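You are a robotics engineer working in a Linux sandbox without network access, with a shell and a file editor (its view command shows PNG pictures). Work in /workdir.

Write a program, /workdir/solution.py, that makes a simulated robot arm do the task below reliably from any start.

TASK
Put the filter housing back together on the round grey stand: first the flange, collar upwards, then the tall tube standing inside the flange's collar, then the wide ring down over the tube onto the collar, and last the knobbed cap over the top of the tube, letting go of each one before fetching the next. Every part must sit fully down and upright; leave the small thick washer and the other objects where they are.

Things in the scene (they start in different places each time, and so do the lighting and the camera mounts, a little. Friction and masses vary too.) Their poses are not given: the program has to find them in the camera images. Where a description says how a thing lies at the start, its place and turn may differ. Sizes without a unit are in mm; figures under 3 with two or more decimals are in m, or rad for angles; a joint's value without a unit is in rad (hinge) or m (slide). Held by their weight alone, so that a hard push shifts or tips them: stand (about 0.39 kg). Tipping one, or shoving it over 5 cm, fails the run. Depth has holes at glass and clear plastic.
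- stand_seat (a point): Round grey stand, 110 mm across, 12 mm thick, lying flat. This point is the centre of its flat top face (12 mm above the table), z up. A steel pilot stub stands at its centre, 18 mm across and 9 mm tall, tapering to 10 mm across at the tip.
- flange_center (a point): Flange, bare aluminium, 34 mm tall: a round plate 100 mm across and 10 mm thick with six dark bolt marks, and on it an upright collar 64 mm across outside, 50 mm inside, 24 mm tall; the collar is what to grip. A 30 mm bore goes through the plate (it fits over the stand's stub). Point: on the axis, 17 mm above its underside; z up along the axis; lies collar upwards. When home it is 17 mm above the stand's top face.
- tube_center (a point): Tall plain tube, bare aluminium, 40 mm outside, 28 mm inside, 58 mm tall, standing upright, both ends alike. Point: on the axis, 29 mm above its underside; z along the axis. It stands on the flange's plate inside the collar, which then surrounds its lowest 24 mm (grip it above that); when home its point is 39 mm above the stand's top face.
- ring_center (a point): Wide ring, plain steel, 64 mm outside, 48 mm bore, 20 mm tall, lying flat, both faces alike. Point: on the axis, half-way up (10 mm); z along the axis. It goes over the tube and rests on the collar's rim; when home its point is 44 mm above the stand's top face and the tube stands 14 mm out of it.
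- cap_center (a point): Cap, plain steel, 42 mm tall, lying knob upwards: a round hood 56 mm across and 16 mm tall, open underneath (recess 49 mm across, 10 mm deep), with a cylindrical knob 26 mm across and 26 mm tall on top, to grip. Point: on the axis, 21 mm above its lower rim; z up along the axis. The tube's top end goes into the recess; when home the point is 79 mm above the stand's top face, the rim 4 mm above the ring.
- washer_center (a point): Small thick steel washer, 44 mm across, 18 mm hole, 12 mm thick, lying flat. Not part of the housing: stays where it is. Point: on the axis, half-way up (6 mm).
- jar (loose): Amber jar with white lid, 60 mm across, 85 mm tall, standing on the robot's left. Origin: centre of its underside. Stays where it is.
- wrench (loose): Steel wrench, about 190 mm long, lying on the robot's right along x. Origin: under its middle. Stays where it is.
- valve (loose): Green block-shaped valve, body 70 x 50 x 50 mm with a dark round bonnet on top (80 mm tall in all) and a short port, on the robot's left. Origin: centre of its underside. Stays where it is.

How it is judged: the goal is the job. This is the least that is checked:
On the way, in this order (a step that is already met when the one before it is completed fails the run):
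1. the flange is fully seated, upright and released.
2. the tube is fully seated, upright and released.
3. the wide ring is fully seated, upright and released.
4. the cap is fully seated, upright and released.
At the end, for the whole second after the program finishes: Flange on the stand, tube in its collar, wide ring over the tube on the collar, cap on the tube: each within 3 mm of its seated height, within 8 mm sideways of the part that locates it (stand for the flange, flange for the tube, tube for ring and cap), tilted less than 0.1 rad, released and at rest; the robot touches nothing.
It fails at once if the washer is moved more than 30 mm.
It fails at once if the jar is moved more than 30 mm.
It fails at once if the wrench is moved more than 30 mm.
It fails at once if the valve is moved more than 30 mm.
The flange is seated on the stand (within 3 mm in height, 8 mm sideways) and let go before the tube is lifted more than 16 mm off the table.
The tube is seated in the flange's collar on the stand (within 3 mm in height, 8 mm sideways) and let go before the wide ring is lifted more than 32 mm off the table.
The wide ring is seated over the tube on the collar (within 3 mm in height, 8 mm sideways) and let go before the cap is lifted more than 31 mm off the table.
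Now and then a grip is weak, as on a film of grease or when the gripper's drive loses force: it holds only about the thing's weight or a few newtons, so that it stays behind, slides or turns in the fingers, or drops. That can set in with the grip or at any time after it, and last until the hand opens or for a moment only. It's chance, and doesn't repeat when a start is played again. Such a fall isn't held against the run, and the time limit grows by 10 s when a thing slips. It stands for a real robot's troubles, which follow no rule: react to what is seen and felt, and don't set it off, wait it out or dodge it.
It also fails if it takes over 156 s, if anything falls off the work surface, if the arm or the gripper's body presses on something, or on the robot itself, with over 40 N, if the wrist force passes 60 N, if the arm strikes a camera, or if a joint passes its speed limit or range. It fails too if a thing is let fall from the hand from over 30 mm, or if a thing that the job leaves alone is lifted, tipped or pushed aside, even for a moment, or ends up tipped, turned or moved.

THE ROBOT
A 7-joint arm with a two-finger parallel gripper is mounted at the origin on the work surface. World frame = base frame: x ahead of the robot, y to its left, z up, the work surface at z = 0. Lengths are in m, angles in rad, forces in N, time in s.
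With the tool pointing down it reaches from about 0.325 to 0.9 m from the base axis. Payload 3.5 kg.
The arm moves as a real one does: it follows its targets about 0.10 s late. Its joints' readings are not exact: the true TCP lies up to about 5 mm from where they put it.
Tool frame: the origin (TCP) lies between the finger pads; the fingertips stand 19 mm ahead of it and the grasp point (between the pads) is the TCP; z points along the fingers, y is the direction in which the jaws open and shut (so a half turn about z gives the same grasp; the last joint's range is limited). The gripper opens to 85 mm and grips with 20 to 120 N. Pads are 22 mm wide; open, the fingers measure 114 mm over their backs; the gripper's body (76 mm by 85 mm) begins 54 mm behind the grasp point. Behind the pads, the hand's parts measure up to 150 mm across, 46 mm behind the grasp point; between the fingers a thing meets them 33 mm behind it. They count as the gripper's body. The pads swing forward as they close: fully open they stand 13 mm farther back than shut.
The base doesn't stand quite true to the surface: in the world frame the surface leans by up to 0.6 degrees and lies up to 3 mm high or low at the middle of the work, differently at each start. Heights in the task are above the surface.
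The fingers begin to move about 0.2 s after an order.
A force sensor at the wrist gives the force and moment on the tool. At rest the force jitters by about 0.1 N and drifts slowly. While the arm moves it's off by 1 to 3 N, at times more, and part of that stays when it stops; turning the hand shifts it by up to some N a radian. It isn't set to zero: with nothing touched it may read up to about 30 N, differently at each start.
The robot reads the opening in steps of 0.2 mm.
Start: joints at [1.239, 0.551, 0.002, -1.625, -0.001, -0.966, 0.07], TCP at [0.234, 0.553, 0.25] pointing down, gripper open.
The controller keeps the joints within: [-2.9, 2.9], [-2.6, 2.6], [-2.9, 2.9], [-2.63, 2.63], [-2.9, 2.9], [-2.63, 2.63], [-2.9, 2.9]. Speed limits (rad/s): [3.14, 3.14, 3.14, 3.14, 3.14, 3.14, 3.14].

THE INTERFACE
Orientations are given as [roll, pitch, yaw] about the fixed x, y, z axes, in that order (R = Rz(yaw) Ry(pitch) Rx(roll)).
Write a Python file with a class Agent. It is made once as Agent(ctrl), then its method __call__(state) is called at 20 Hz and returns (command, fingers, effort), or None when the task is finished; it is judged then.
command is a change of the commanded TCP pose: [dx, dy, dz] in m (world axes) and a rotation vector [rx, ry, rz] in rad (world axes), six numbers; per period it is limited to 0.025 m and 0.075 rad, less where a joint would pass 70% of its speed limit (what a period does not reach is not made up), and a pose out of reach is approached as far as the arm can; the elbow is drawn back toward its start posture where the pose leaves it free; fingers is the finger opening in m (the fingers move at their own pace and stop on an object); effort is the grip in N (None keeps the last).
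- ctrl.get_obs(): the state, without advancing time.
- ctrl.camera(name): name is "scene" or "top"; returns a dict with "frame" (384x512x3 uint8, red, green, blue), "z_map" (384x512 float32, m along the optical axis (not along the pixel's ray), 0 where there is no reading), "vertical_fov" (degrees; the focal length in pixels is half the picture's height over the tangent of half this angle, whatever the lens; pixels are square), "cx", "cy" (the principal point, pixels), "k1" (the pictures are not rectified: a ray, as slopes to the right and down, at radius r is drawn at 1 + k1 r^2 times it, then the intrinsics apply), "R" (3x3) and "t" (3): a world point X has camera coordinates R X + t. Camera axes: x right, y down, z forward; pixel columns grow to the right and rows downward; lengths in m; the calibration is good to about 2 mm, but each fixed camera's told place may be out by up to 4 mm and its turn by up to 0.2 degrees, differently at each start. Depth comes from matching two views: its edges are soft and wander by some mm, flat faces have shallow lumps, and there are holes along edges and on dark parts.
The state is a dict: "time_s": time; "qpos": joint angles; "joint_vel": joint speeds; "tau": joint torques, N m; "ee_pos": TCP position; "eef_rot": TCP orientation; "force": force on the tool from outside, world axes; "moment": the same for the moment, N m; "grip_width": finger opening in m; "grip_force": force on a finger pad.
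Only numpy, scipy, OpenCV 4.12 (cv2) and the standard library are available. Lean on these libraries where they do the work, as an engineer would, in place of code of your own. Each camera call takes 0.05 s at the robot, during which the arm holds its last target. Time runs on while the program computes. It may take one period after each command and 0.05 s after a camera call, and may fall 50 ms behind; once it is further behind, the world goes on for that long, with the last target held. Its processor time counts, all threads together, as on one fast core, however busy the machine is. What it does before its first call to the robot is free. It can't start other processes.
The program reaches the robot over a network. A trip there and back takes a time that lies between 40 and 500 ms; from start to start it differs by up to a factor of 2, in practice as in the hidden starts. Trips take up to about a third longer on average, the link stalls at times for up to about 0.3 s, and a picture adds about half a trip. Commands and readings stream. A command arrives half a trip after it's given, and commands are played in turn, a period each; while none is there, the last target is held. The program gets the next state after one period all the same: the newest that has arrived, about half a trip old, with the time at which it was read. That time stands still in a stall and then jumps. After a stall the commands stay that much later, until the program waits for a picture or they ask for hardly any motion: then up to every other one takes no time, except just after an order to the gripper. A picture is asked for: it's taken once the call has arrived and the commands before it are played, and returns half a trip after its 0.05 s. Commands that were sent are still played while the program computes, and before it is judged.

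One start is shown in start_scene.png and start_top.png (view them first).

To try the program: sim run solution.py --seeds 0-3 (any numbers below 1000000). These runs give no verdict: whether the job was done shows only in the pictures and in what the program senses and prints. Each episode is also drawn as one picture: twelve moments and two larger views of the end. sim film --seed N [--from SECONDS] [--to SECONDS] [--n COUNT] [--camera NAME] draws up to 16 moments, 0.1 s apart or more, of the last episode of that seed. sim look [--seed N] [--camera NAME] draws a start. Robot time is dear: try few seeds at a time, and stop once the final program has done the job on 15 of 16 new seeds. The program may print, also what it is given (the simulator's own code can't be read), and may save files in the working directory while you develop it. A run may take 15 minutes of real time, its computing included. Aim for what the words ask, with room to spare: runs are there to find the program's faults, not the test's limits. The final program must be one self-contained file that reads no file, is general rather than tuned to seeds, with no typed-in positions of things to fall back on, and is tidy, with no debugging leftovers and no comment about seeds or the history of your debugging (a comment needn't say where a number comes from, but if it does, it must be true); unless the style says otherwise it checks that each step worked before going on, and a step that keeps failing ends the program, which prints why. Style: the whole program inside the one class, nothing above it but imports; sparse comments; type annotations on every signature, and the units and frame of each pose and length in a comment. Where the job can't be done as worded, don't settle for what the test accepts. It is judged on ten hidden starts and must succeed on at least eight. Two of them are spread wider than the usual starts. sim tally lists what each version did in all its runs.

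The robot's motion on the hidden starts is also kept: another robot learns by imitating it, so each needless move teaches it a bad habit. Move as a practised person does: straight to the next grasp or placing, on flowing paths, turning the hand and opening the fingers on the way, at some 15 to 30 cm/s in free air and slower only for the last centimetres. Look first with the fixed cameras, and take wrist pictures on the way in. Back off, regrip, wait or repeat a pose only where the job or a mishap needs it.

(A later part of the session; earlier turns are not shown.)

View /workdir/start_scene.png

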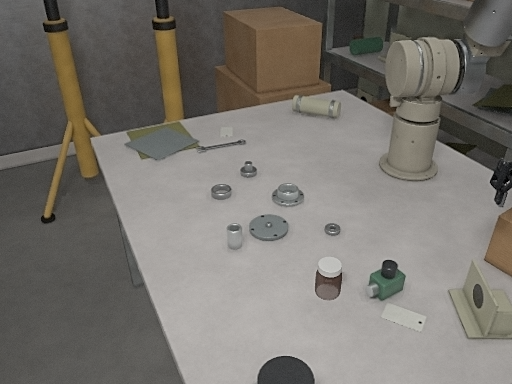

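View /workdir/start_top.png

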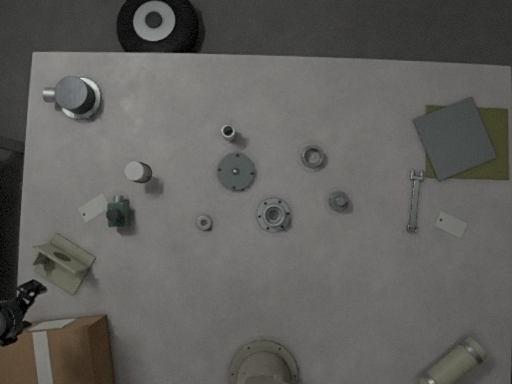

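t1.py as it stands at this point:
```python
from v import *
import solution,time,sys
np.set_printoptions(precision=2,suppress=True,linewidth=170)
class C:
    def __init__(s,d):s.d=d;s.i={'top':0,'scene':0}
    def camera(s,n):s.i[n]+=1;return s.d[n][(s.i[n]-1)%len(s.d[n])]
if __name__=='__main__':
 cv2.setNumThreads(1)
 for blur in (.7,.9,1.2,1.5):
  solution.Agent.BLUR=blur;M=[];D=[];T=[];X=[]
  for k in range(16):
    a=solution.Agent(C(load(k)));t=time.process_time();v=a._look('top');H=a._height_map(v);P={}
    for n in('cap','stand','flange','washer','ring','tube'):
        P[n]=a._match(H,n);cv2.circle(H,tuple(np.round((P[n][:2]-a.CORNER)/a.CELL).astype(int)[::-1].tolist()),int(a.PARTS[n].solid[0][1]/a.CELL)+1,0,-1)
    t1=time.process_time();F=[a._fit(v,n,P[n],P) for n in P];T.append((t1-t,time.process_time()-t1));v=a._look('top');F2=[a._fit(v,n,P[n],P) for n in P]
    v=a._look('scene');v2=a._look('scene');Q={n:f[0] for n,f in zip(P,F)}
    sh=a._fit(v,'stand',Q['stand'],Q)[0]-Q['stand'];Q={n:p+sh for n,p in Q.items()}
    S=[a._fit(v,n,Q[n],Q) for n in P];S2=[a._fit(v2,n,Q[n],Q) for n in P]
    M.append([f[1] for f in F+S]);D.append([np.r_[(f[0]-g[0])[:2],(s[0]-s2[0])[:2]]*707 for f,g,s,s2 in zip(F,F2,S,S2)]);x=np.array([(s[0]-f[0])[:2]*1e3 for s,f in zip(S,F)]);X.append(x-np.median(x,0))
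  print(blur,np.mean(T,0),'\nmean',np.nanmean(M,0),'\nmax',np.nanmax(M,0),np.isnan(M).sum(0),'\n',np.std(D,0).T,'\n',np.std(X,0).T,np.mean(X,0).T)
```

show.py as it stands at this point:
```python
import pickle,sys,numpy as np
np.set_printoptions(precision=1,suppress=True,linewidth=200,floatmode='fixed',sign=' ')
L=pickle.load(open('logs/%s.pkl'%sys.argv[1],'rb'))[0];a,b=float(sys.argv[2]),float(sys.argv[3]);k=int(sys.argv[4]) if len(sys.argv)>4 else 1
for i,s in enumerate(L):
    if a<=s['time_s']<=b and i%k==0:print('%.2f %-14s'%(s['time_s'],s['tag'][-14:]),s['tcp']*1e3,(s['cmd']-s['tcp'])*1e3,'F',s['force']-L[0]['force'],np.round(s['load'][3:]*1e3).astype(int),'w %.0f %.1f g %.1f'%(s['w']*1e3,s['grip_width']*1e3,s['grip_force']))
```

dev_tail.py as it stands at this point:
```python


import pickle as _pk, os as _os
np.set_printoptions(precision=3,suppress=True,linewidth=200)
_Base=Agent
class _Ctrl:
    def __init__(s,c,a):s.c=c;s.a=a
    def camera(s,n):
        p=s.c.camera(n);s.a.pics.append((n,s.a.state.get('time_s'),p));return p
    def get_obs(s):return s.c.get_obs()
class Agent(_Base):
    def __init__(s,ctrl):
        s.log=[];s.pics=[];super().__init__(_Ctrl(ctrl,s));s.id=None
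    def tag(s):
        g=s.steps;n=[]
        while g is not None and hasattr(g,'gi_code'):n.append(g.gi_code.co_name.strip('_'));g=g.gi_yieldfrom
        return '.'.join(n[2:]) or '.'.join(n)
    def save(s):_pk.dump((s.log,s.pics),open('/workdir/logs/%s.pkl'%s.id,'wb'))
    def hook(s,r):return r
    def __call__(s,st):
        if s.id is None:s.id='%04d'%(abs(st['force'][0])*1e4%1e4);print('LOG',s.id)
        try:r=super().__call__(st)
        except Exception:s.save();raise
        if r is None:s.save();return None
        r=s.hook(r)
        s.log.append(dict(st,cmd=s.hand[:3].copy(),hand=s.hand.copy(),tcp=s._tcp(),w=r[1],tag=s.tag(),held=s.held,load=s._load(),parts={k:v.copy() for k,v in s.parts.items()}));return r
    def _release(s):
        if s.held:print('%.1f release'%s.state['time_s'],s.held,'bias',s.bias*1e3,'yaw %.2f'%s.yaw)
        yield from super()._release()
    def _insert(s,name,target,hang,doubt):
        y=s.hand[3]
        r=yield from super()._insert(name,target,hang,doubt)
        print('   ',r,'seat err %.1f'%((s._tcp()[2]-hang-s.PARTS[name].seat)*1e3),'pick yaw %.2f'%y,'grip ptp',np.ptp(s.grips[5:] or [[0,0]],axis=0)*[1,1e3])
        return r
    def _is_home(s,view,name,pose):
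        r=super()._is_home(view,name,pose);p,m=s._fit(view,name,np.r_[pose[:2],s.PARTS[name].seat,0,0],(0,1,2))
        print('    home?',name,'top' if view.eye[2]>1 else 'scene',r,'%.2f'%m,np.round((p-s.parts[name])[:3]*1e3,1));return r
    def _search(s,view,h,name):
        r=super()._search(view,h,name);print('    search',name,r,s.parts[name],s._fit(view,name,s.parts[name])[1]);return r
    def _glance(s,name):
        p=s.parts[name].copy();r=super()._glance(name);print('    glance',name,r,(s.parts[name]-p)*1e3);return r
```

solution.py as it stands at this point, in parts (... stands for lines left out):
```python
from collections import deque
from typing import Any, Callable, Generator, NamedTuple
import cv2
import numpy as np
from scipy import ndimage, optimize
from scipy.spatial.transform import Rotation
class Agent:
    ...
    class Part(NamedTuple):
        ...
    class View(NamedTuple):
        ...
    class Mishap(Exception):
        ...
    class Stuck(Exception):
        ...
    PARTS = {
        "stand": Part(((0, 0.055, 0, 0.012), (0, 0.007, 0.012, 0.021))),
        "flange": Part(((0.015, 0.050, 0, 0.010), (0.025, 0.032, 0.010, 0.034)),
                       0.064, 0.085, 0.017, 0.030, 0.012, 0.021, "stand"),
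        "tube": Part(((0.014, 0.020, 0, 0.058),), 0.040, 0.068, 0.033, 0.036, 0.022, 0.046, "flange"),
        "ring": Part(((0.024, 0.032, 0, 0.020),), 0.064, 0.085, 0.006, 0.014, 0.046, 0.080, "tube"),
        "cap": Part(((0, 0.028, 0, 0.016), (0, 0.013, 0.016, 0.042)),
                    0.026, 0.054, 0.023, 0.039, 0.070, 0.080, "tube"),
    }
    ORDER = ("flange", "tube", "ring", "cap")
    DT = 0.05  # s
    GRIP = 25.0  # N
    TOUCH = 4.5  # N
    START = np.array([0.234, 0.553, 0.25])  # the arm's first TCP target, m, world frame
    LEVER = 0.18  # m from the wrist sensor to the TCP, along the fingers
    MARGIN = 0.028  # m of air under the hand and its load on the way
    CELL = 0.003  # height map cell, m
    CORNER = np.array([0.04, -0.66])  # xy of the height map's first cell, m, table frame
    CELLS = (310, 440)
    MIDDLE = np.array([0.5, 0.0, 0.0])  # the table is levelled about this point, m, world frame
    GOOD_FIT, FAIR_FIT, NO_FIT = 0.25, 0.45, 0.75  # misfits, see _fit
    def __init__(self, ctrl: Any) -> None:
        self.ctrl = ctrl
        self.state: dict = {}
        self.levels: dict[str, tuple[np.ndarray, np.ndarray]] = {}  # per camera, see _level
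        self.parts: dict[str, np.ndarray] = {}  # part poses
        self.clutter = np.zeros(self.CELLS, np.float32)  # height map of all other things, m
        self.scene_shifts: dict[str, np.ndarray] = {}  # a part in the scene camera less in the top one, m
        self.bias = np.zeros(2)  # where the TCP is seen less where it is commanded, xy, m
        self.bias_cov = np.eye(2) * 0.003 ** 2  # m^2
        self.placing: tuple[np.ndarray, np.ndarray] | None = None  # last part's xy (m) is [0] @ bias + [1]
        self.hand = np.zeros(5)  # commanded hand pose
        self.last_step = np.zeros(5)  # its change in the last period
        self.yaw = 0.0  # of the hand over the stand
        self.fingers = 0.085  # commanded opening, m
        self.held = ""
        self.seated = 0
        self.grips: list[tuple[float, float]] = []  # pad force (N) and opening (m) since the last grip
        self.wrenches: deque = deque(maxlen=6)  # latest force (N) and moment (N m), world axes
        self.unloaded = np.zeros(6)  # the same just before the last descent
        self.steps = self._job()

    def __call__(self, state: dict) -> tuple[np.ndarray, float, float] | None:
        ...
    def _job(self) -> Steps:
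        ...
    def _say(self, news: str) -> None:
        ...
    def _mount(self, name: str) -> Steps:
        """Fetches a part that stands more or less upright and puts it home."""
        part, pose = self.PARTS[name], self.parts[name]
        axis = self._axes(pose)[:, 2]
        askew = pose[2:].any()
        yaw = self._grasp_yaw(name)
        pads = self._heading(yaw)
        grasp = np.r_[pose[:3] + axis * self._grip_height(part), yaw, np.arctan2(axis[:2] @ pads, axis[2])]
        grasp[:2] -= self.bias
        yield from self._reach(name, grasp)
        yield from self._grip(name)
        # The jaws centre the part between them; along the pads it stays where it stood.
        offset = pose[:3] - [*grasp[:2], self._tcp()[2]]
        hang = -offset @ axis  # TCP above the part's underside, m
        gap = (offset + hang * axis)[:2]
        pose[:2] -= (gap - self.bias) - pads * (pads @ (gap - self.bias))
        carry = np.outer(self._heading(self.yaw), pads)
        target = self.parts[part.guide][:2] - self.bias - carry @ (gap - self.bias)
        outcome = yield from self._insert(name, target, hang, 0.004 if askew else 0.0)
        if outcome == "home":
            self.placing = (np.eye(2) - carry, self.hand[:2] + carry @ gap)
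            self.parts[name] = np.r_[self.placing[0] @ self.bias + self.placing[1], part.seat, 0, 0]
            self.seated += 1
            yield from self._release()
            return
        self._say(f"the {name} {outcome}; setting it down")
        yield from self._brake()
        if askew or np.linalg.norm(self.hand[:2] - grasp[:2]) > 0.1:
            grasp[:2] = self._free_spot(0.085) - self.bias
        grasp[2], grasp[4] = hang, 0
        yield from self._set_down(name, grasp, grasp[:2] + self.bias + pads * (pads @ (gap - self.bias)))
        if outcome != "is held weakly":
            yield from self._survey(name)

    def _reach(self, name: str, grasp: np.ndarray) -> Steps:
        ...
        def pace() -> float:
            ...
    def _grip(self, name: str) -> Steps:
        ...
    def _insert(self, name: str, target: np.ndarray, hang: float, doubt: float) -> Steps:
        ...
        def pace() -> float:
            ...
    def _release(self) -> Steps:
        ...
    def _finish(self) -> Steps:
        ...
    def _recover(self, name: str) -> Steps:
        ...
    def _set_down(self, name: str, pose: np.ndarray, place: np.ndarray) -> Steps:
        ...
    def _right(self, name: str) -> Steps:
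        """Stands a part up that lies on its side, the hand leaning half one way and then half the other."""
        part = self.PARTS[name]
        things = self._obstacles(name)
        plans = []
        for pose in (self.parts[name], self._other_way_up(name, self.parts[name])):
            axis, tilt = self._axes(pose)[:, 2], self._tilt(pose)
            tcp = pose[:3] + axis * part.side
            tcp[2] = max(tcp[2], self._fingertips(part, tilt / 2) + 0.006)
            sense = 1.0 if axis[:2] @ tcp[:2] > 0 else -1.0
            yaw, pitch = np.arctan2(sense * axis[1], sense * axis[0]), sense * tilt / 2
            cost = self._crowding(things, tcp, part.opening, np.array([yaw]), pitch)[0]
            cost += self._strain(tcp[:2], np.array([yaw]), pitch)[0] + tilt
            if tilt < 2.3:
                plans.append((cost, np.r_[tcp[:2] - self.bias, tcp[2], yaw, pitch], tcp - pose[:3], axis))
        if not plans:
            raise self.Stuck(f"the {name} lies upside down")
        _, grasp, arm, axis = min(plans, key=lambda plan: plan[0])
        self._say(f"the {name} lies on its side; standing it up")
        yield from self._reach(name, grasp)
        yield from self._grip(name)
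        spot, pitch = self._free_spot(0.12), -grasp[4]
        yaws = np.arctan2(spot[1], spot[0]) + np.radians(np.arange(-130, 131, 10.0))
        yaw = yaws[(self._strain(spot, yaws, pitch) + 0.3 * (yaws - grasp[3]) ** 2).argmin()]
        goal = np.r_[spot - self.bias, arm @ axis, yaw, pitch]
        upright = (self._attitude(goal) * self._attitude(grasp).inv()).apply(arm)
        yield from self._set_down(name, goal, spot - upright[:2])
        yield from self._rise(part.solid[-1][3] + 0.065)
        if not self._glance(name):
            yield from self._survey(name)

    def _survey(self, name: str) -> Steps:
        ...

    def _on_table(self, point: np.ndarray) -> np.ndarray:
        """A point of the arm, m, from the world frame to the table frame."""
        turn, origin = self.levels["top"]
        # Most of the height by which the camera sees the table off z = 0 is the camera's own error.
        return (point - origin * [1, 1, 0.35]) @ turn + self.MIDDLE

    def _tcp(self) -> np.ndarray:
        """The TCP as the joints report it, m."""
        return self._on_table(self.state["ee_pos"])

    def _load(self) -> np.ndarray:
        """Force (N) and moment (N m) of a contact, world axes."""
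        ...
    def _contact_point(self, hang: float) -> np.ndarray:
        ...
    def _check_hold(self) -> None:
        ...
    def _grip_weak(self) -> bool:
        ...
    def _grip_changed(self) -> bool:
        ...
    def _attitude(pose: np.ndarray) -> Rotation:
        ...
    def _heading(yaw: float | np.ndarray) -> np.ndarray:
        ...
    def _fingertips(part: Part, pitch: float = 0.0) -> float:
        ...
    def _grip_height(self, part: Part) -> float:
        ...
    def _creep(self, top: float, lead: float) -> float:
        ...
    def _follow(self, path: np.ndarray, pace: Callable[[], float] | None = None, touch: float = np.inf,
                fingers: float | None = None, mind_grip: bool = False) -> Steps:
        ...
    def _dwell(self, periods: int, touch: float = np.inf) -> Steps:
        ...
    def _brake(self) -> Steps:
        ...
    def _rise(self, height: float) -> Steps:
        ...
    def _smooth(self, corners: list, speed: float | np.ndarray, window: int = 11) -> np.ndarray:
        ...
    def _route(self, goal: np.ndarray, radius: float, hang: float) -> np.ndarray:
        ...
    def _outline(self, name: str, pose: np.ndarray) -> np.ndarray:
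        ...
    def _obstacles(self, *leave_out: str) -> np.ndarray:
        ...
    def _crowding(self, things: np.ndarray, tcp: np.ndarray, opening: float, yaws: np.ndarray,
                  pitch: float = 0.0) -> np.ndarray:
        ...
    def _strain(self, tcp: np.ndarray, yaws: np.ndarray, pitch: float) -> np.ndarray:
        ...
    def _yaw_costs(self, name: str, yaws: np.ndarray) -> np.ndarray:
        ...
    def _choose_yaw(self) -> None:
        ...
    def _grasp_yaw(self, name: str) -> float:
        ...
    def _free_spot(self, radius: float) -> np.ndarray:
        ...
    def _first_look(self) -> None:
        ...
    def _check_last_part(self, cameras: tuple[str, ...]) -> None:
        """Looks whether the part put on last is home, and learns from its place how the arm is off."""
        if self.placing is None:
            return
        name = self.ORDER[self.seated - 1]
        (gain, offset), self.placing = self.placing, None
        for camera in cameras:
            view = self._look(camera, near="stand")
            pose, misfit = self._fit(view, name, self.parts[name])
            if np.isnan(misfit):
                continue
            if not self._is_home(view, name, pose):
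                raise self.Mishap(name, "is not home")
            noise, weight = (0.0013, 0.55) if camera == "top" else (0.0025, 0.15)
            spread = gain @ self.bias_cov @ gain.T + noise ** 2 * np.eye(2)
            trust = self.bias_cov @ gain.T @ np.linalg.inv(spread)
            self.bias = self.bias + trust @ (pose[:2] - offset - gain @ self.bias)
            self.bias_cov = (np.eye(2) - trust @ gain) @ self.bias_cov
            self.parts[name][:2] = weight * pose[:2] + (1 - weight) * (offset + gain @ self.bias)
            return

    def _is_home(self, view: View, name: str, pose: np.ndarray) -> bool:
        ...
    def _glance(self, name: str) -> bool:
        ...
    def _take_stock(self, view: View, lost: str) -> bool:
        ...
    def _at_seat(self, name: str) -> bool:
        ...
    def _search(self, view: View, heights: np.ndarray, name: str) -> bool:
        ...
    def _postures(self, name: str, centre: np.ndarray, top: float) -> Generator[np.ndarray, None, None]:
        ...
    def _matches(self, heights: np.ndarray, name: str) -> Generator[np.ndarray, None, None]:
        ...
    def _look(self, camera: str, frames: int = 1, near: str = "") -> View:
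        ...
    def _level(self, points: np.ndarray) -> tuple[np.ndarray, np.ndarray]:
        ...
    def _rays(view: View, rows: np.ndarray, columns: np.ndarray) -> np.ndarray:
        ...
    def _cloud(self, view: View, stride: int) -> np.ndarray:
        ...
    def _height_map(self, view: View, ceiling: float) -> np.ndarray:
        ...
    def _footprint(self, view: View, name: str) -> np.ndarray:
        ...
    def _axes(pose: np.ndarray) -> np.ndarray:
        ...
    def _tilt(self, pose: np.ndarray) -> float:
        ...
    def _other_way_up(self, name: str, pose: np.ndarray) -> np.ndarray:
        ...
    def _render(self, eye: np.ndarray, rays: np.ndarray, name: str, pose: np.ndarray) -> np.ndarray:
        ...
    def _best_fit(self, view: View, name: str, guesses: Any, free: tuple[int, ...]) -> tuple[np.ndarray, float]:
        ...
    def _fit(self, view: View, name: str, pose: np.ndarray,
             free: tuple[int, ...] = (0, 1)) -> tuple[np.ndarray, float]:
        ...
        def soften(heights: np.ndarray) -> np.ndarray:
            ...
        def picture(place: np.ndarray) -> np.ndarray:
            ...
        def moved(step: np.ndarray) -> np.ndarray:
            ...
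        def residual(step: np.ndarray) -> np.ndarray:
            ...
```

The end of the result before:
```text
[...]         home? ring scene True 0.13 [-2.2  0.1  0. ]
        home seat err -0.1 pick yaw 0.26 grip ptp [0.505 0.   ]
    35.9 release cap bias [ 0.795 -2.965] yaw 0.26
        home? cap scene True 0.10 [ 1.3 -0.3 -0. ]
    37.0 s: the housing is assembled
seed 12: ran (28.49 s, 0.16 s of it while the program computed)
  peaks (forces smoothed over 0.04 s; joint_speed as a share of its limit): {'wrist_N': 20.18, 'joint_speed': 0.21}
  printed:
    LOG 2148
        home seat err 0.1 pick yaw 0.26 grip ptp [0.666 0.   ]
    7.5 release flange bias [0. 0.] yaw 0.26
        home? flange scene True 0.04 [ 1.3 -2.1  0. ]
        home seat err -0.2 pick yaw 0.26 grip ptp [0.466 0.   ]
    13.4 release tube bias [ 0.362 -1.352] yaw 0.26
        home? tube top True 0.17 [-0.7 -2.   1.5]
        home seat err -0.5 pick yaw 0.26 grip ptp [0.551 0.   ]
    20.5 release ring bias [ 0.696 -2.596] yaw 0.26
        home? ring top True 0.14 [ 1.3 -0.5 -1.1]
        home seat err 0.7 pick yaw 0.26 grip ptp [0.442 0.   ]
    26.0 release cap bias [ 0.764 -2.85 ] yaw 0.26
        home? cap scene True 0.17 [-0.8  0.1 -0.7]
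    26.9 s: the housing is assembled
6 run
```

```bash
cd /workdir; cat > an.py <<'E'
from t1 import *
import os
rows=[]
for f in sorted(glob.glob('logs/[0-9]*.pkl'),key=os.path.getmtime):
    L,P=pickle.load(open(f,'rb'))
    if f[5:9] in('5521','7182'):continue
    a=solution.Agent(C({'top':[p for n,t,p in P[:2]],'scene':[P[2][2]]}));a._first_look();P0={k:v.copy() for k,v in a.parts.items()}
    ev={}
    for s,s2 in zip(L,L[1:]):
        if s2['held'] and not s['held']:ev.setdefault(s2['held'],[]).append((s['hand'],s['tcp']))
        if s['held'] and not s2['held']:ev[s['held']].append((s['hand'],s['tcp'],s['time_s']))
    out=[]
    for n,e in ev.items():
        if len(e)!=2:continue
        pics=[p for c,t,p in P if c=='top' and t>e[1][2]]
        st=[s for s in L if s['time_s']>e[1][2]+1]
        if not pics or not st:continue
        a.parts={k:v.copy() for k,v in st[0]['parts'].items()};a.ctrl=C({'top':pics[:1]});p,m=a._fit(a._look('top'),n,a.parts[n])
        if not m<.5:continue
        x=a._heading(e[1][0][3]);y=a._heading(e[1][0][3]+np.pi/2);d=P0['stand'][:2]-P0[n][:2]
        r=(p[:2]-e[1][0][:2]);rx=(r-(P0[n][:2]-e[0][0][:2]))@x
        out.append('%s d(%4.0f %4.0f) rx %4.1f ry %4.1f'%(n[0],d@x*1e3,d@y*1e3,rx*1e3,r@y*1e3));rows.append([d@x,d@y,rx*1e3,r@y*1e3,*P0['stand'][:2]])
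    print(f[5:9],P0['stand'][:2],' | '.join(out))
R=np.array(rows);print(R.mean(0),R.std(0));A=np.c_[R[:,:2],np.ones(len(R))];c=np.linalg.lstsq(A,R[:,2],rcond=None)[0];print(c,(R[:,2]-A@c).std())
A=np.c_[R[:,4]-.5,R[:,5],np.ones(len(R))];c=np.linalg.lstsq(A,R[:,3],rcond=None)[0];print(c,(R[:,3]-A@c).std())
E
python3 an.py; python3 show.py 1762 17.3 21.5 2
```

```text
0567 [ 0.45 -0.04] t d( -23  194) rx  0.2 ry -4.9 | r d(-157 -145) rx  0.3 ry -4.4
6619 [0.42 0.24] t d(-156  439) rx  0.2 ry  0.8
4109 [ 0.48 -0.2 ] f d(-140 -397) rx -0.3 ry -0.4 | t d(-273 -274) rx -1.3 ry  0.6
4933 [ 0.59 -0.29] f d(   9 -577) rx -3.0 ry -1.9 | t d( 127 -115) rx  1.5 ry -0.2 | r d( -67 -265) rx 17.6 ry 42.5
9961 [ 0.65 -0.21] f d( 154 -307) rx  2.2 ry -4.9 | t d(  19 -439) rx  1.2 ry -2.7 | r d( 221   -9) rx  4.0 ry -4.6
6334 [ 0.52 -0.22] f d( -44 -151) rx  0.2 ry -0.6 | t d(-250 -450) rx -1.7 ry  0.7 | r d(-170 -465) rx -1.7 ry  1.2
5351 [0.58 0.19] f d( 151  418) rx  1.6 ry -7.3 | r d(  19  132) rx  0.7 ry -6.7
1762 [ 0.45 -0.07] f d( -40 -267) rx  0.6 ry -3.0 | t d(-228  -69) rx  0.7 ry -3.0
2148 [0.49 0.06] t d(  -3  146) rx -1.2 ry -3.3 | r d( -27  328) rx  1.1 ry -3.3
3965 [0.32 0.32] f d( -42  455) rx  4.7 ry -2.4 | t d(-114  545) rx  5.9 ry -4.5
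[-0.05 -0.06  1.51 -0.56  0.51 -0.07] [0.13 0.33 4.07 9.7  0.09 0.2 ]
[4.46 2.07 1.84] 3.94833154681625
[-14.03 -20.51  -1.76] 9.071413585858542
17.60 grip           [ 524.6  164.7   19.1] [ 0.3  0.4 -0.6] F [-1.0  1.4 -0.2] [-9  4 -1] w 48 84.4 g 0.0
17.60 grip           [ 524.6  164.7   19.1] [ 0.3  0.4 -0.6] F [-1.0  1.4 -0.2] [-9  4 -1] w 48 84.4 g 0.0
17.83 .insert.follow [ 525.3  164.9   19.5] [-0.4  0.1 -0.5] F [-2.1  2.8 14.8] [ 231  236    6] w 48 63.4 g 29.2
17.93 .insert.follow [ 525.3  164.9   19.6] [-0.4  0.1  2.9] F [-1.7  2.2 10.8] [ 110   75    8] w 48 63.4 g 28.9
18.02 .insert.follow [ 524.4  164.7   18.7] [ 0.0 -1.3 12.0] F [-0.6  1.5 -1.2] [ -67 -102  -10] w 48 62.1 g 13.0
18.13 .insert.follow [ 524.3  164.7   18.8] [-2.0 -7.7 24.8] F [-0.8  1.7  0.4] [ -7  -9 -12] w 48 62.3 g 7.1
18.24 brake          [ 524.2  164.7   20.2] [ -3.0 -11.2  29.2] F [-0.4  1.6 -1.0] [ 13 -22   1] w 48 62.3 g 6.6
18.33 et_down.follow [ 523.6  164.5   25.3] [-2.0 -9.7 25.3] F [-0.8  1.9 -1.2] [ 31   6  11] w 48 62.3 g 5.0
18.43 brake          [ 522.5  162.3   36.0] [ 0.6 -2.8 14.3] F [-0.4  1.5 -0.6] [21 -6  7] w 48 57.5 g 0.0
18.53 rise.follow    [ 522.4  155.0   48.8] [ 0.7  4.5  6.7] F [-1.2  0.4  1.5] [-109    0    1] w 85 48.1 g 0.0
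18.62 rise.follow    [ 522.0  152.6   52.9] [  1.1   6.9  15.2] F [-0.8  0.9  0.6] [-80  24   5] w 85 47.9 g 0.0
18.72 rise.follow    [ 521.7  154.4   52.0] [  1.4   5.1  28.3] F [-1.0  0.7 -0.1] [-87  34   7] w 85 47.9 g 0.0
18.83 rise.follow    [ 521.8  158.6   51.6] [  1.3   0.8  33.4] F [-0.3  2.1 -0.9] [ -6 -10   2] w 85 47.9 g 0.0
19.24 reach.follow   [ 523.4  159.6   86.8] [-0.2  0.3 -3.2] F [-0.8  1.9  0.2] [ 3  4 -2] w 85 85.0 g 0.0
19.34 reach.follow   [ 522.8  159.3   85.7] [ 0.8  1.8 -6.6] F [-0.5  1.4  0.2] [ 2 -2  3] w 85 85.0 g 0.0
19.43 reach.follow   [ 522.5  159.1   84.9] [  1.7   3.7 -14.4] F [-1.0  1.6  0.3] [ 9  5  4] w 85 85.0 g 0.0
19.53 reach.follow   [ 523.1  159.3   82.8] [  1.5   4.9 -24.6] F [-0.4  1.4  0.4] [-16  -2   0] w 85 85.0 g 0.0
19.64 reach.follow   [ 523.9  161.3   76.1] [  1.0   3.6 -31.4] F [-1.0  1.9  0.9] [ 13   4   2] w 85 85.0 g 0.0
19.73 reach.follow   [ 524.6  163.0   66.5] [  0.3   2.0 -33.0] F [-1.1  1.9  1.1] [ 5 -1 -4] w 85 85.0 g 0.0
19.82 reach.follow   [ 524.5  164.6   54.1] [  0.4   0.5 -29.1] F [-1.3  1.6  0.6] [17 -2  5] w 85 85.0 g 0.0
19.94 reach.follow   [ 523.3  164.9   38.8] [  1.6   0.2 -18.6] F [-1.1  1.8 -0.8] [ 6 18 -2] w 85 85.0 g 0.0
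20.04 reach.follow   [ 524.1  164.7   30.4] [  0.8   0.3 -11.7] F [-0.5  2.1  0.6] [  8 -18   6] w 85 85.0 g 0.0
20.13 grip           [ 524.1  164.7   23.7] [ 0.8  0.4 -5.2] F [-0.9  1.7 -0.3] [-1  0  7] w 48 85.0 g 0.0
20.22 grip           [ 524.0  164.6   20.0] [ 0.9  0.4 -1.5] F [-0.8  1.7 -0.5] [ 0  1  2] w 48 85.0 g 0.0
20.34 grip           [ 524.5  164.8   19.0] [ 0.4  0.3 -0.5] F [-0.7  1.3  0.2] [ 7  6  4] w 48 85.0 g 0.0
20.42 grip           [ 524.6  164.9   19.0] [ 0.3  0.1 -0.5] F [-0.8  1.5  0.1] [10 -6  4] w 48 85.0 g 0.0
20.52 grip           [ 524.4  164.9   18.9] [ 0.5  0.2 -0.4] F [-0.9  1.4  0.0] [ 0  0  1] w 48 78.3 g 0.0
20.52 grip           [ 524.4  164.9   18.9] [ 0.5  0.2 -0.4] F [-0.9  1.4  0.0] [ 0  0  1] w 48 78.3 g 0.0
20.74 grip           [ 524.9  164.9   19.1] [-0.0  0.1 -0.6] F [-0.5  1.7 -1.6] [ 15 -28  -3] w 48 61.7 g 28.6
20.83 .insert.follow [ 524.7  164.9   19.1] [ 0.2  0.1  1.2] F [-0.7  1.6  2.1] [77  4 -3] w 48 61.7 g 29.1
20.95 .insert.follow [ 524.7  164.9   19.1] [-0.0 -0.4  6.9] F [-0.8  1.9  2.9] [105  11 -10] w 48 61.7 g 29.1
21.04 .insert.follow [ 524.7  164.9   19.1] [-1.2 -4.1 17.7] F [-0.8  2.0  3.9] [ 44   0 -16] w 48 61.7 g 29.2
21.14 .insert.follow [ 524.7  164.9   19.1] [ -4.5 -14.3  31.8] F [-0.8  2.2  5.0] [42  0 -2] w 48 61.7 g 29.3
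21.23 .insert.follow [ 524.5  164.8   19.1] [ -9.9 -31.6  46.1] F [-0.1  1.5 -2.2] [-182  -74   23] w 48 61.7 g 28.6
21.33 .insert.follow [ 522.8  164.4   21.5] [-15.6 -53.5  56.7] F [-1.1  1.8 -2.8] [-111   15    6] w 48 61.7 g 28.6
21.44 .insert.follow [ 522.5  163.8   30.5] [-23.1 -77.1  59.3] F [-0.5  2.5 -3.1] [ 61   4  10] w 48 61.7 g 28.6
```

```bash
cd /workdir; python3 - <<'E'
s=open('solution.py').read()
def rep(a,b):
    global s
    assert s.count(a)==1,(a,s.count(a));s=s.replace(a,b)
rep('''        self.bias = np.zeros(2)  # where the TCP is seen less where it is commanded, xy, m
        self.bias_cov = np.eye(2) * 0.003 ** 2  # m^2
        self.placing: tuple[np.ndarray, np.ndarray] | None = None  # last part's xy (m) is [0] @ bias + [1]
''','''        self.errors = np.array([0, -0.002, 0, 0, 0.0])  # see _error_basis; at first this rig's measured mean
        self.errors_cov = np.diag([0.0025, 0.0025, 0.004, 0.0015, 0.001]) ** 2
        self.placing: tuple[np.ndarray, np.ndarray] | None = None  # last part's xy (m) is [0] @ errors + [1]
''')
rep('''        grasp[:2] -= self.bias
''','''        grasp[:2] -= self._bias(grasp)
''')
rep('''        pose[:2] -= (gap - self.bias) - pads * (pads @ (gap - self.bias))
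        carry = np.outer(self._heading(self.yaw), pads)
        target = self.parts[part.guide][:2] - self.bias - carry @ (gap - self.bias)
''','''        in_hand = pads * (pads @ (gap - self._bias(grasp)))
        pose[:2] += self._bias(grasp) + in_hand - gap
        carry = np.outer(self._heading(self.yaw), pads)
        guide = self.parts[part.guide][:2]
        target = guide - self._bias(guide) - carry @ in_hand
''')
rep('''            self.placing = (np.eye(2) - carry, self.hand[:2] + carry @ gap)
            self.parts[name] = np.r_[self.placing[0] @ self.bias + self.placing[1], part.seat, 0, 0]
''','''            self.placing = (self._error_basis(guide) - carry @ self._error_basis(grasp), self.hand[:2] + carry @ gap)
            self.parts[name] = np.r_[self.placing[0] @ self.errors + self.placing[1], part.seat, 0, 0]
''')
rep('''self._free_spot(0.085) - self.bias''','''self._free_spot(0.085)''')
rep('''grasp[:2] + self.bias + pads * (pads @ (gap - self.bias)))''','''grasp[:2] + self._bias(grasp) + in_hand)''')
rep('''tcp[:2] - self.bias, tcp[2]''','''tcp[:2] - self._bias(tcp), tcp[2]''')
rep('''np.r_[spot - self.bias, arm''','''np.r_[spot - self._bias(spot), arm''')
rep('''            spread = gain @ self.bias_cov @ gain.T + noise ** 2 * np.eye(2)
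            trust = self.bias_cov @ gain.T @ np.linalg.inv(spread)
            self.bias = self.bias + trust @ (pose[:2] - offset - gain @ self.bias)
            self.bias_cov = (np.eye(2) - trust @ gain) @ self.bias_cov
            self.parts[name][:2] = weight * pose[:2] + (1 - weight) * (offset + gain @ self.bias)
''','''            spread = gain @ self.errors_cov @ gain.T + noise ** 2 * np.eye(2)
            trust = self.errors_cov @ gain.T @ np.linalg.inv(spread)
            self.errors += trust @ (pose[:2] - offset - gain @ self.errors)
            self.errors_cov -= trust @ gain @ self.errors_cov
            self.parts[name][:2] = weight * pose[:2] + (1 - weight) * (offset + gain @ self.errors)
''')
rep('''    def _tcp(self)''','''    def _error_basis(self, place: np.ndarray) -> np.ndarray:
        """How each hand-eye error moves the TCP in xy at a place (m).

        They are: shifts in x and y (m), a turn about MIDDLE (rad), shifts along and across the arm (m).
        """
        x, y = place[:2] - self.MIDDLE[:2]
        u, v = place[:2] / np.linalg.norm(place[:2])
        return np.array([[1, 0, -y, u, -v], [0, 1, x, v, u]])

    def _bias(self, place: np.ndarray) -> np.ndarray:
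        """Where the top camera would see the TCP less where it is commanded, xy, m, at a place (m)."""
        return self._error_basis(place) @ self.errors

    def _tcp(self)''')
open('solution.py','w').write(s)
s=open('dev_tail.py').read().replace("s.bias*1e3","s.errors*1e3");open('dev_tail.py','w').write(s)
E
cat > inj.py <<'E'
_D=Agent
class Agent(_D):
    DROP={}
    OFF={}
    def __init__(s,c):
        super().__init__(c);s.drop=dict(s.DROP);s.off=dict(s.OFF);s.opening=0
    def hook(s,r):
        n=s.held
        if n in s.drop and 'insert' in s.tag() and len(s.grips)>12 and np.linalg.norm(s.hand[:2]-s.parts['stand'][:2])<s.drop[n]:
            del s.drop[n];s.opening=5;s.wd=s.PARTS[n].width+.008;print('INJECT drop',n,s.state['time_s'],s.hand)
        if s.opening:s.opening-=1;return r[0],s.wd,r[2]
        return r
    def _insert(s,name,target,hang,doubt):
        if name in s.off:target=target+s.off.pop(name);print('INJECT offset',name)
        return (yield from super()._insert(name,target,hang,doubt))
E
(cat solution.py dev_tail.py inj.py; echo "Agent.OFF={'flange':[.008,-.009],'tube':[-.007,.003],'ring':[.002,.007],'cap':[-.005,-.006]}") > dev.py; sim run dev.py --seeds 4 | grep -v drawn
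(cat solution.py dev_tail.py inj.py; echo "Agent.DROP={'flange':.22,'tube':.2,'ring':.2,'cap':.2}") > dev.py; sim run dev.py --seeds 8 | grep -v drawn
```

```text
seed 4: ran (37.97 s, 0.1 s of it while the program computed)
  peaks (forces smoothed over 0.04 s; joint_speed as a share of its limit): {'wrist_N': 43.73, 'joint_speed': 0.22}
  printed:
    LOG 4933
    INJECT offset flange
        is held weakly seat err -12.0 pick yaw 0.26 grip ptp [0. 0.]
    3.6 s: the flange is held weakly; setting it down
    3.9 s: the flange slipped out of the fingers
        glance flange True [0. 0. 0. 0. 0.]
        home seat err 0.4 pick yaw 0.26 grip ptp [0.515 0.   ]
    10.2 release flange bias [ 0. -2.  0.  0.  0.] yaw 0.26
        home? flange top True 0.09 [-4.4  0.5 -0.6]
    INJECT offset tube
    14.9 s: the tube caught on the flange; moving it over
        home seat err 0.4 pick yaw 0.26 grip ptp [1.288 0.   ]
    17.2 release tube bias [-0.372 -0.611 -4.862 -0.097 -0.329] yaw 0.26
        home? tube top True 0.17 [2.2 3.  0. ]
    INJECT offset ring
    22.5 s: the ring caught on the tube; moving it over
        home seat err -0.0 pick yaw 0.26 grip ptp [1.159 0.   ]
    25.0 release ring bias [-0.624  0.33  -4.056 -0.248 -0.427] yaw 0.26
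        home? ring top True 0.25 [ 0.6  0.2 -0.8]
    INJECT offset cap
    31.9 s: the cap caught on the tube; moving it over
    33.2 s: the cap caught on the tube; moving it over
        home seat err -0.0 pick yaw 0.26 grip ptp [1.579 0.   ]
    35.5 release cap bias [-0.647  0.414 -3.836 -0.36  -0.404] yaw 0.26
        home? cap scene True 0.18 [-1.2  0.2 -0.2]
    36.5 s: the housing is assembled
1 run
seed 8: ran (57.08 s, 0.74 s of it while the program computed)
  peaks (forces smoothed over 0.04 s; joint_speed as a share of its limit): {'wrist_N': 20.59, 'joint_speed': 0.23}
  printed:
    LOG 1762
    INJECT drop flange 4.5667 [0.426 0.107 0.082 0.262 0.   ]
        is held weakly seat err 48.1 pick yaw 0.26 grip ptp [29.594 10.314]
    5.2 s: the flange is held weakly; setting it down
    5.5 s: the flange slipped out of the fingers
        home? flange top False 0.88 [  31.9 -269.9  -18.1]
        search flange True [0.436 0.046 0.    0.    0.   ] 0.05370379408241301
        home seat err 0.1 pick yaw 0.70 grip ptp [0.696 0.   ]
    14.3 release flange bias [ 0. -2.  0.  0.  0.] yaw 0.26
        home? flange top True 0.07 [ 0.8 -1.2  0.3]
    INJECT drop tube 18.3833 [0.575 0.007 0.113 0.262 0.   ]
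        is held weakly seat err 54.8 pick yaw 0.26 grip ptp [25.961  8.786]
    18.9 s: the tube is held weakly; setting it down
    19.2 s: the tube slipped out of the fingers
        home? tube top False 0.90 [-193.8 -133.6  -38.5]
        search tube True [ 0.536 -0.028  0.     0.     0.   ] 0.20173354523182632
        home seat err -0.0 pick yaw 0.26 grip ptp [0.473 0.   ]
    27.8 release tube bias [ 0.211 -2.851  0.113  0.137 -0.134] yaw 0.26
        home? tube top True 0.10 [-1.1  0.9  0. ]
    INJECT drop ring 31.6917 [0.499 0.088 0.09  0.262 0.   ]
        is held weakly seat err 45.1 pick yaw 0.26 grip ptp [28.05   8.595]
    32.1 s: the ring is held weakly; setting it down
    32.4 s: the ring slipped out of the fingers
        home? ring top False 0.85 [ -76.7 -237.3   25.8]
        search ring True [0.489 0.033 0.    0.    0.   ] 0.07795779161688121
        home seat err 0.2 pick yaw 0.35 grip ptp [0.765 0.   ]
    41.6 release ring bias [ 0.168 -2.442  0.031  0.098 -0.102] yaw 0.26
        home? ring top True 0.16 [-0.4  0.1  0.8]
    INJECT drop cap 45.4833 [ 0.462 -0.233  0.114  0.262  0.   ]
        is held weakly seat err 21.0 pick yaw 0.26 grip ptp [27.796  9.55 ]
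    45.9 s: the cap is held weakly; setting it down
    46.2 s: the cap slipped out of the fingers
        home? cap top False 1.00 [-13.  237.5 -36.9]
        search cap True [ 0.456 -0.183  0.     0.     0.   ] 0.030151770281067893
        home seat err 0.2 pick yaw 0.17 grip ptp [0.67 0.  ]
    54.5 release cap bias [ 0.163 -2.369 -0.194  0.117 -0.125] yaw 0.26
        home? cap scene True 0.13 [ 1.  -0.7  2.9]
    55.4 s: the housing is assembled
1 run
```

```bash
cd /workdir; python3 show.py 4933 2.8 4.1; python3 show.py 4933 14.5 16.2;  python3 - <<'E'
import pickle,numpy as np
for i in('4933',):
    L=pickle.load(open(f'/workdir/logs/{i}.pkl','rb'))[0];F=np.array([np.linalg.norm(s['load'][:3]) for s in L]);
    print(i,[(round(L[k]['time_s'],1),L[k]['tag'],round(F[k])) for k in range(1,len(L)-1) if F[k]>15 and F[k]>=F[k-1] and F[k]>F[k+1]])
E
sim film --seed 8 --from 17.5 --to 28 --n 16
```

```text
2.82 grip           [ 428.0  266.6   31.2] [ 0.9 -0.2 -1.6] F [-0.2  1.0 -0.3] [ 9 -2 17] w 48 85.0 g 0.0
2.88 grip           [ 428.2  266.5   30.3] [ 0.7 -0.1 -0.8] F [-0.2  1.0 -0.3] [  6 -10  15] w 48 85.0 g 0.0
2.92 grip           [ 428.4  266.5   30.2] [ 0.5 -0.1 -0.7] F [-0.0  1.3  0.0] [  4 -15  13] w 48 85.0 g 0.0
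2.97 grip           [ 428.6  266.5   30.2] [ 0.3 -0.1 -0.7] F [-0.1  1.4  0.2] [  5 -14  18] w 48 85.0 g 0.0
3.00 grip           [ 428.6  266.4   30.1] [ 0.3 -0.1 -0.5] F [-0.1  1.2 -0.1] [  3 -18  14] w 48 85.0 g 0.0
3.08 grip           [ 428.4  266.3   29.9] [ 0.5  0.1 -0.4] F [-0.1  1.0  0.0] [ -2 -10  19] w 48 85.0 g 0.0
3.12 grip           [ 428.5  266.3   30.0] [ 0.4  0.1 -0.4] F [-0.2  1.1 -0.1] [  3 -12  17] w 48 82.7 g 0.0
3.17 grip           [ 428.5  266.3   30.0] [ 0.4  0.1 -0.4] F [-0.1  1.0  0.1] [  5 -10  14] w 48 76.2 g 0.0
3.22 grip           [ 428.5  266.2   30.0] [ 0.4  0.2 -0.4] F [-0.2  1.1  0.1] [ 1 -6 17] w 48 69.3 g 0.0
3.27 grip           [ 428.7  266.3   30.3] [ 0.2  0.0 -0.8] F [-2.5  0.4 10.2] [-205  408    4] w 48 64.2 g 25.2
3.32 .insert.follow [ 428.9  266.4   30.4] [-0.0 -0.0 -0.3] F [-0.9  2.5 10.3] [ 160   94    2] w 48 64.0 g 28.7
3.36 .insert.follow [ 428.9  266.4   30.4] [-0.0 -0.0  0.8] F [-0.5  2.2  4.4] [ 26   3  12] w 48 64.0 g 28.2
3.42 .insert.follow [ 428.9  266.4   30.3] [ 0.0 -0.1  3.1] F [ 0.5  1.7  2.7] [139 -79   2] w 48 64.0 g 28.4
3.47 .insert.follow [ 428.9  266.4   30.2] [ 0.2 -0.6  6.6] F [ 0.1  1.7  2.8] [ 59 -32  -4] w 48 64.0 g 28.6
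3.52 .insert.follow [ 428.6  266.3   29.9] [ 0.9 -1.8 11.1] F [-0.0  1.5  0.7] [-26 -45   1] w 48 64.9 g 8.5
3.57 .insert.follow [ 428.5  266.2   30.0] [ 1.8 -4.5 16.0] F [ 0.2  1.6 -0.6] [-25   4   0] w 48 64.9 g 7.0
3.60 brake          [ 428.4  266.1   30.4] [ 2.4 -6.0 18.4] F [ 0.2  1.7 -0.9] [-3 17 -1] w 48 64.9 g 6.9
3.67 brake          [ 428.0  265.9   32.3] [ 3.0 -6.7 17.9] F [-0.4  1.4 -1.4] [-9 22 -8] w 48 64.9 g 6.2
3.72 et_down.follow [ 427.8  265.9   35.0] [ 2.7 -4.8 15.0] F [ 0.2  1.3 -0.6] [-63  16  -2] w 48 64.9 g 5.4
3.77 et_down.follow [ 427.8  265.6   38.8] [ 2.0 -2.4 10.1] F [-0.6  2.5 -0.9] [ 93  53   0] w 48 64.9 g 4.1
3.82 et_down.follow [ 428.7  264.1   43.7] [ 0.7  0.5  3.5] F [-1.0  2.3 -0.1] [72 76 -1] w 48 64.7 g 3.5
3.87 et_down.follow [ 430.4  261.6   48.4] [-1.2  3.6 -2.2] F [-0.5  2.0  1.8] [-10   7  -6] w 48 62.5 g 0.8
3.92 rise.follow    [ 431.7  259.7   51.3] [-2.4  5.5 -3.3] F [-0.1  0.3  0.5] [-156  -31   -6] w 85 55.2 g 0.0
3.97 rise.follow    [ 431.7  259.7   52.1] [-2.5  5.5 -0.8] F [ 0.2  0.1  0.5] [-140  -28   -6] w 85 48.7 g 0.0
3.97 rise.follow    [ 431.7  259.7   52.1] [-2.5  5.5  4.9] F [ 0.2  0.1  0.5] [-140  -28   -6] w 85 48.7 g 0.0
3.97 rise.follow    [ 431.7  259.7   52.1] [-2.5  5.5 12.4] F [ 0.2  0.1  0.5] [-140  -28   -6] w 85 48.7 g 0.0
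3.97 rise.follow    [ 431.7  259.7   52.1] [-2.5  5.5 21.0] F [ 0.2  0.1  0.5] [-140  -28   -6] w 85 48.7 g 0.0
3.97 rise.follow    [ 431.7  259.7   52.1] [-2.5  5.5 29.5] F [ 0.2  0.1  0.5] [-140  -28   -6] w 85 48.7 g 0.0
14.52 .insert.follow [ 574.7 -285.9  101.3] [ 1.8 -0.5 -4.1] F [-0.1  0.7 -1.0] [ -1 -11  -1] w 24 38.8 g 25.2
14.56 .insert.follow [ 575.1 -286.0  100.4] [ 1.5 -0.4 -3.7] F [-0.0  0.7 -1.0] [ 0 -7  1] w 24 38.8 g 25.2
14.61 .insert.follow [ 575.3 -286.1   99.4] [ 1.3 -0.3 -3.3] F [-0.2  0.8 -1.2] [-6 -2  1] w 24 38.8 g 25.2
14.66 .insert.follow [ 575.5 -286.3   98.8] [ 1.1 -0.2 -3.2] F [-0.1  1.0 -1.2] [ 3  2 -2] w 24 38.8 g 25.2
14.72 .insert.follow [ 575.8 -286.5   98.3] [ 0.9  0.0 -3.2] F [-0.2  1.1 -1.3] [ 7 -1 -1] w 24 38.8 g 25.2
14.77 .insert.follow [ 576.0 -286.6   97.8] [ 0.7  0.1 -3.2] F [-0.1  0.8 -1.3] [ 1  3  3] w 24 38.8 g 25.2
14.82 .insert.follow [ 576.1 -286.7   97.3] [ 0.6  0.2 -3.2] F [-0.3  0.8 -0.9] [ 10 -13   0] w 24 38.8 g 25.2
14.86 t.insert.dwell [ 576.4 -286.8   97.1] [ 0.3  0.3 -3.0] F [-0.3  1.6  3.6] [233 123  -4] w 24 38.8 g 25.5
14.91 t.insert.dwell [ 576.5 -286.9   97.0] [ 0.1  0.4 -2.9] F [-0.6  2.4  6.8] [ 453  153    0] w 24 38.8 g 25.8
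14.96 t.insert.dwell [ 576.8 -286.9   96.8] [-0.1  0.4 -2.8] F [-1.0  3.0 11.1] [675 251  -8] w 24 38.8 g 26.1
15.02 t.insert.dwell [ 576.9 -286.9   96.7] [-0.2  0.4 -2.6] F [-1.3  3.5 13.7] [852 343  -1] w 24 38.8 g 26.3
15.05 .insert.follow [ 577.0 -286.9   96.7] [-0.3  0.4 -2.1] F [-1.3  3.7 14.9] [908 378  -4] w 24 38.8 g 26.4
15.11 .insert.follow [ 577.0 -286.9   96.7] [-0.3  0.4 -1.2] F [-1.6  3.8 14.6] [916 412  -2] w 24 38.8 g 26.4
15.15 .insert.follow [ 577.1 -287.0   96.6] [-0.4  0.5 -0.1] F [-1.6  3.6 14.5] [876 419  -1] w 24 38.8 g 26.4
15.22 .insert.follow [ 577.1 -287.0   96.6] [-0.4  0.4  1.1] F [-1.6  3.9 14.8] [912 435  -4] w 24 38.8 g 26.4
15.26 .insert.follow [ 577.1 -287.0   96.6] [-0.4 -0.0  1.9] F [-1.6  3.7 14.9] [ 916  456    5] w 24 38.8 g 26.4
15.30 .insert.follow [ 577.2 -287.0   96.7] [-0.4 -0.8  2.3] F [-1.5  3.4 13.2] [ 727  434    3] w 24 38.8 g 26.3
15.36 .insert.follow [ 576.9 -287.1   96.9] [-0.0 -1.8  2.2] F [-1.2  2.2  7.4] [ 430  310   13] w 24 38.8 g 25.9
15.42 .insert.follow [ 576.6 -287.2   97.2] [ 0.2 -2.6  1.9] F [-0.4  0.8  0.1] [  1  57   1] w 24 38.8 g 25.3
15.46 .insert.follow [ 576.4 -287.1   97.5] [ 0.4 -3.2  1.6] F [-0.5  1.2 -1.3] [13 11 -2] w 24 38.8 g 25.2
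15.50 .insert.follow [ 576.2 -287.2   98.0] [ 0.6 -3.3  1.1] F [-0.6  1.4 -1.3] [ 41  22   4] w 24 38.8 g 25.2
15.56 .insert.follow [ 576.4 -288.1   98.7] [ 0.4 -2.4 -0.5] F [-0.2  1.0 -1.2] [ 16 -14   3] w 24 38.8 g 25.2
15.61 .insert.follow [ 576.5 -289.4   99.0] [ 0.3 -1.1 -1.2] F [-0.1  1.1 -1.2] [ 0 -4 -2] w 24 38.8 g 25.2
15.66 .insert.follow [ 576.4 -290.5   99.2] [ 0.5 -0.0 -1.7] F [-0.3  0.6 -1.4] [-25  10   1] w 24 38.8 g 25.2
15.71 .insert.follow [ 576.3 -291.1   99.4] [ 0.6  0.6 -2.4] F [-0.4  0.6 -1.1] [-18  19  -1] w 24 38.8 g 25.2
15.76 .insert.follow [ 576.4 -291.3   99.4] [ 0.5  0.8 -2.9] F [-0.1  0.9 -1.0] [-9  0  1] w 24 38.8 g 25.2
15.79 .insert.follow [ 576.3 -291.1   99.2] [ 0.5  0.6 -3.2] F [-0.5  0.9 -1.0] [-6  5  3] w 24 38.8 g 25.2
15.85 .insert.follow [ 576.4 -290.8   98.7] [ 0.5  0.3 -3.1] F [-0.4  1.0 -1.2] [ 9  9  1] w 24 38.8 g 25.2
15.89 .insert.follow [ 576.6 -290.8   98.3] [ 0.3  0.3 -3.1] F [-0.2  0.8 -1.2] [ 2  4  8] w 24 38.8 g 25.2
15.96 .insert.follow [ 576.9 -290.9   97.7] [-0.0  0.4 -2.9] F [-0.1  1.0 -1.4] [-5 -2 -1] w 24 38.8 g 25.2
15.98 .insert.follow [ 576.9 -290.9   97.5] [-0.1  0.4 -3.2] F [-0.2  0.8 -1.3] [ 2 -5 -3] w 24 38.8 g 25.2
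15.98 .insert.follow [ 576.9 -290.9   97.5] [-0.1  0.4 -3.2] F [-0.2  0.8 -1.3] [ 2 -5 -3] w 24 38.8 g 25.2
16.11 .insert.follow [ 577.1 -291.0   96.4] [-0.2  0.5 -2.6] F [ 0.6  0.8 -1.2] [ -17 -179    2] w 24 38.8 g 25.2
16.16 .insert.follow [ 576.9 -290.8   95.7] [-0.1  0.3 -2.5] F [ 0.5  0.9 -1.3] [ -26 -155   -3] w 24 38.8 g 25.2
16.20 .insert.follow [ 576.7 -290.7   95.4] [ 0.2  0.2 -2.7] F [-0.2  1.0 -1.4] [ -7 -98   0] w 24 38.8 g 25.1
4933 [(4.2, 'rise.follow', 38), (15.1, 'insert.insert.insert.follow', 16), (15.3, 'insert.insert.insert.follow', 16), (20.2, 'grip', 21)]
picture: /workdir/pics/part_0_8.png
```

View /workdir/pics/part_0_8.png

```bash
cd /workdir; python3 show.py 4933 3.96 5.2;sim film --seed 4 --from 3.6 --to 5.1 --n 16
```

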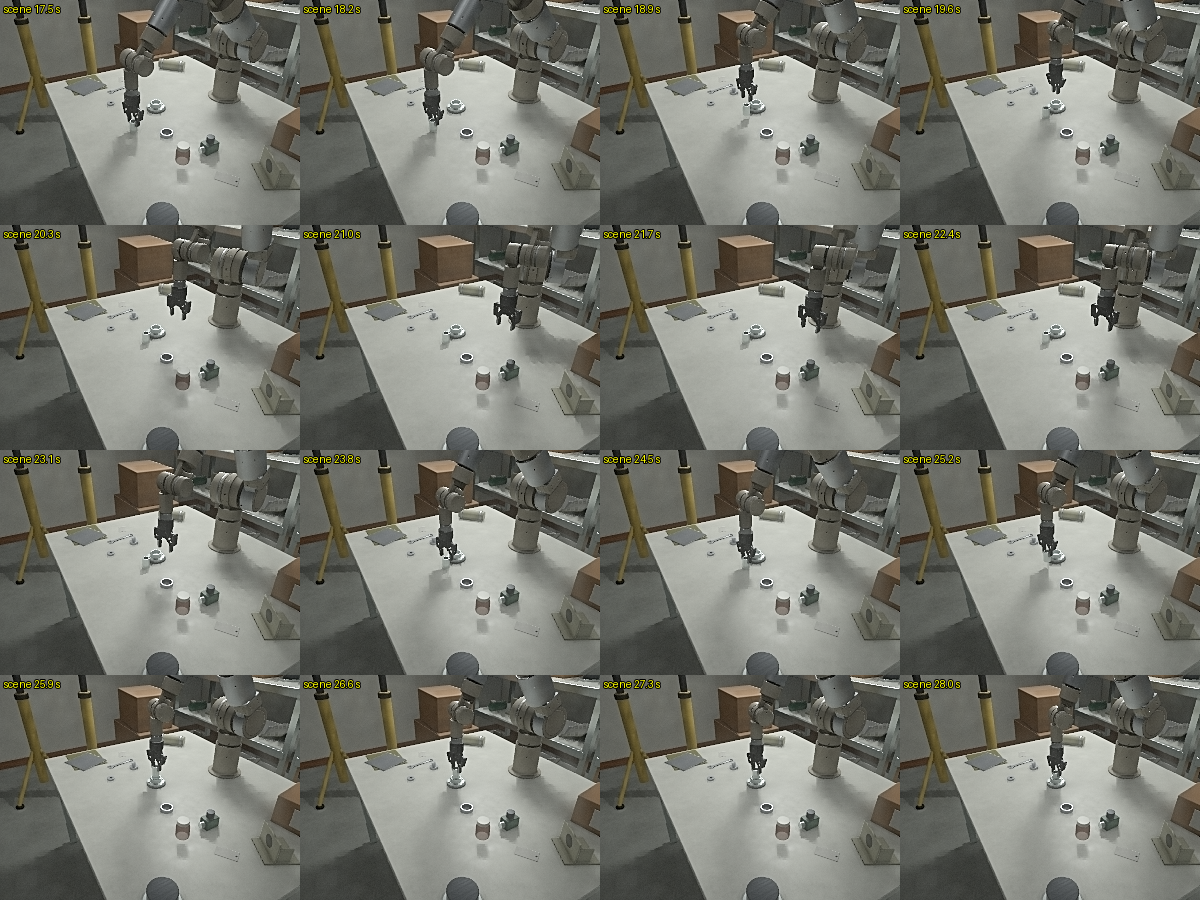

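```text
3.97 rise.follow    [ 431.7  259.7   52.1] [-2.5  5.5 -0.8] F [ 0.2  0.1  0.5] [-140  -28   -6] w 85 48.7 g 0.0
3.97 rise.follow    [ 431.7  259.7   52.1] [-2.5  5.5  4.9] F [ 0.2  0.1  0.5] [-140  -28   -6] w 85 48.7 g 0.0
3.97 rise.follow    [ 431.7  259.7   52.1] [-2.5  5.5 12.4] F [ 0.2  0.1  0.5] [-140  -28   -6] w 85 48.7 g 0.0
3.97 rise.follow    [ 431.7  259.7   52.1] [-2.5  5.5 21.0] F [ 0.2  0.1  0.5] [-140  -28   -6] w 85 48.7 g 0.0
3.97 rise.follow    [ 431.7  259.7   52.1] [-2.5  5.5 29.5] F [ 0.2  0.1  0.5] [-140  -28   -6] w 85 48.7 g 0.0
4.22 rise.follow    [ 431.0  261.2   51.3] [-1.7  4.0 37.7] F [-1.8 -6.2 36.6] [-861  555   30] w 85 48.1 g 18.2
4.27 rise.follow    [ 431.2  261.5   51.1] [-2.0  3.7 43.2] F [ 2.0 -3.4 16.3] [-352 -197  -32] w 85 50.4 g 8.1
4.31 rise.follow    [ 430.5  262.5   50.1] [-1.3  2.8 47.3] F [ 2.0  0.4  0.7] [-180 -262  -23] w 85 56.3 g 0.8
4.37 rise.follow    [ 427.3  262.6   51.1] [  1.9   2.7  47.9] F [-1.4  1.0 -2.4] [-106   79   -7] w 85 64.7 g 0.0
4.42 reach.follow   [ 426.7  263.1   56.2] [  2.5   2.2  42.4] F [-0.4  1.0 -0.9] [-71  12  -9] w 85 71.8 g 0.0
4.80 reach.follow   [ 429.1  265.4  100.2] [ 0.1 -0.0 -2.6] F [ 0.1  0.8  0.6] [-91  -8  -1] w 85 85.0 g 0.0
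4.84 reach.follow   [ 428.6  265.0   99.6] [ 0.6  0.4 -3.9] F [-0.1  1.1  0.2] [-101   15   -5] w 85 85.0 g 0.0
4.89 reach.follow   [ 428.4  264.8   99.2] [ 0.7  0.8 -6.3] F [-0.1  1.2  0.0] [-96  10  -6] w 85 85.0 g 0.0
4.95 reach.follow   [ 428.4  264.7   98.7] [ 0.7  1.1 -9.6] F [-0.3  1.3  0.1] [-79   0  -9] w 85 85.0 g 0.0
5.00 reach.follow   [ 428.5  264.6   98.1] [  0.5   1.3 -13.9] F [-0.5  0.9  0.2] [-111   30   -8] w 85 85.0 g 0.0
5.05 reach.follow   [ 429.2  265.1   97.0] [ -0.2   1.0 -18.5] F [ 0.3  1.5  0.1] [-87 -28  -2] w 85 85.0 g 0.0
5.10 reach.follow   [ 429.3  265.5   94.7] [ -0.4   0.7 -22.8] F [ 0.1  1.6  0.3] [-86  -7 -11] w 85 85.0 g 0.0
5.15 reach.follow   [ 429.2  265.8   91.2] [ -0.2   0.5 -26.2] F [-0.2  1.9  0.3] [-86   2  -7] w 85 85.0 g 0.0
5.20 reach.follow   [ 429.1  265.9   86.7] [ -0.2   0.5 -28.6] F [-0.3  1.0 -0.1] [-95  -2  -1] w 85 85.0 g 0.0
picture: /workdir/pics/part_1_4.png
```

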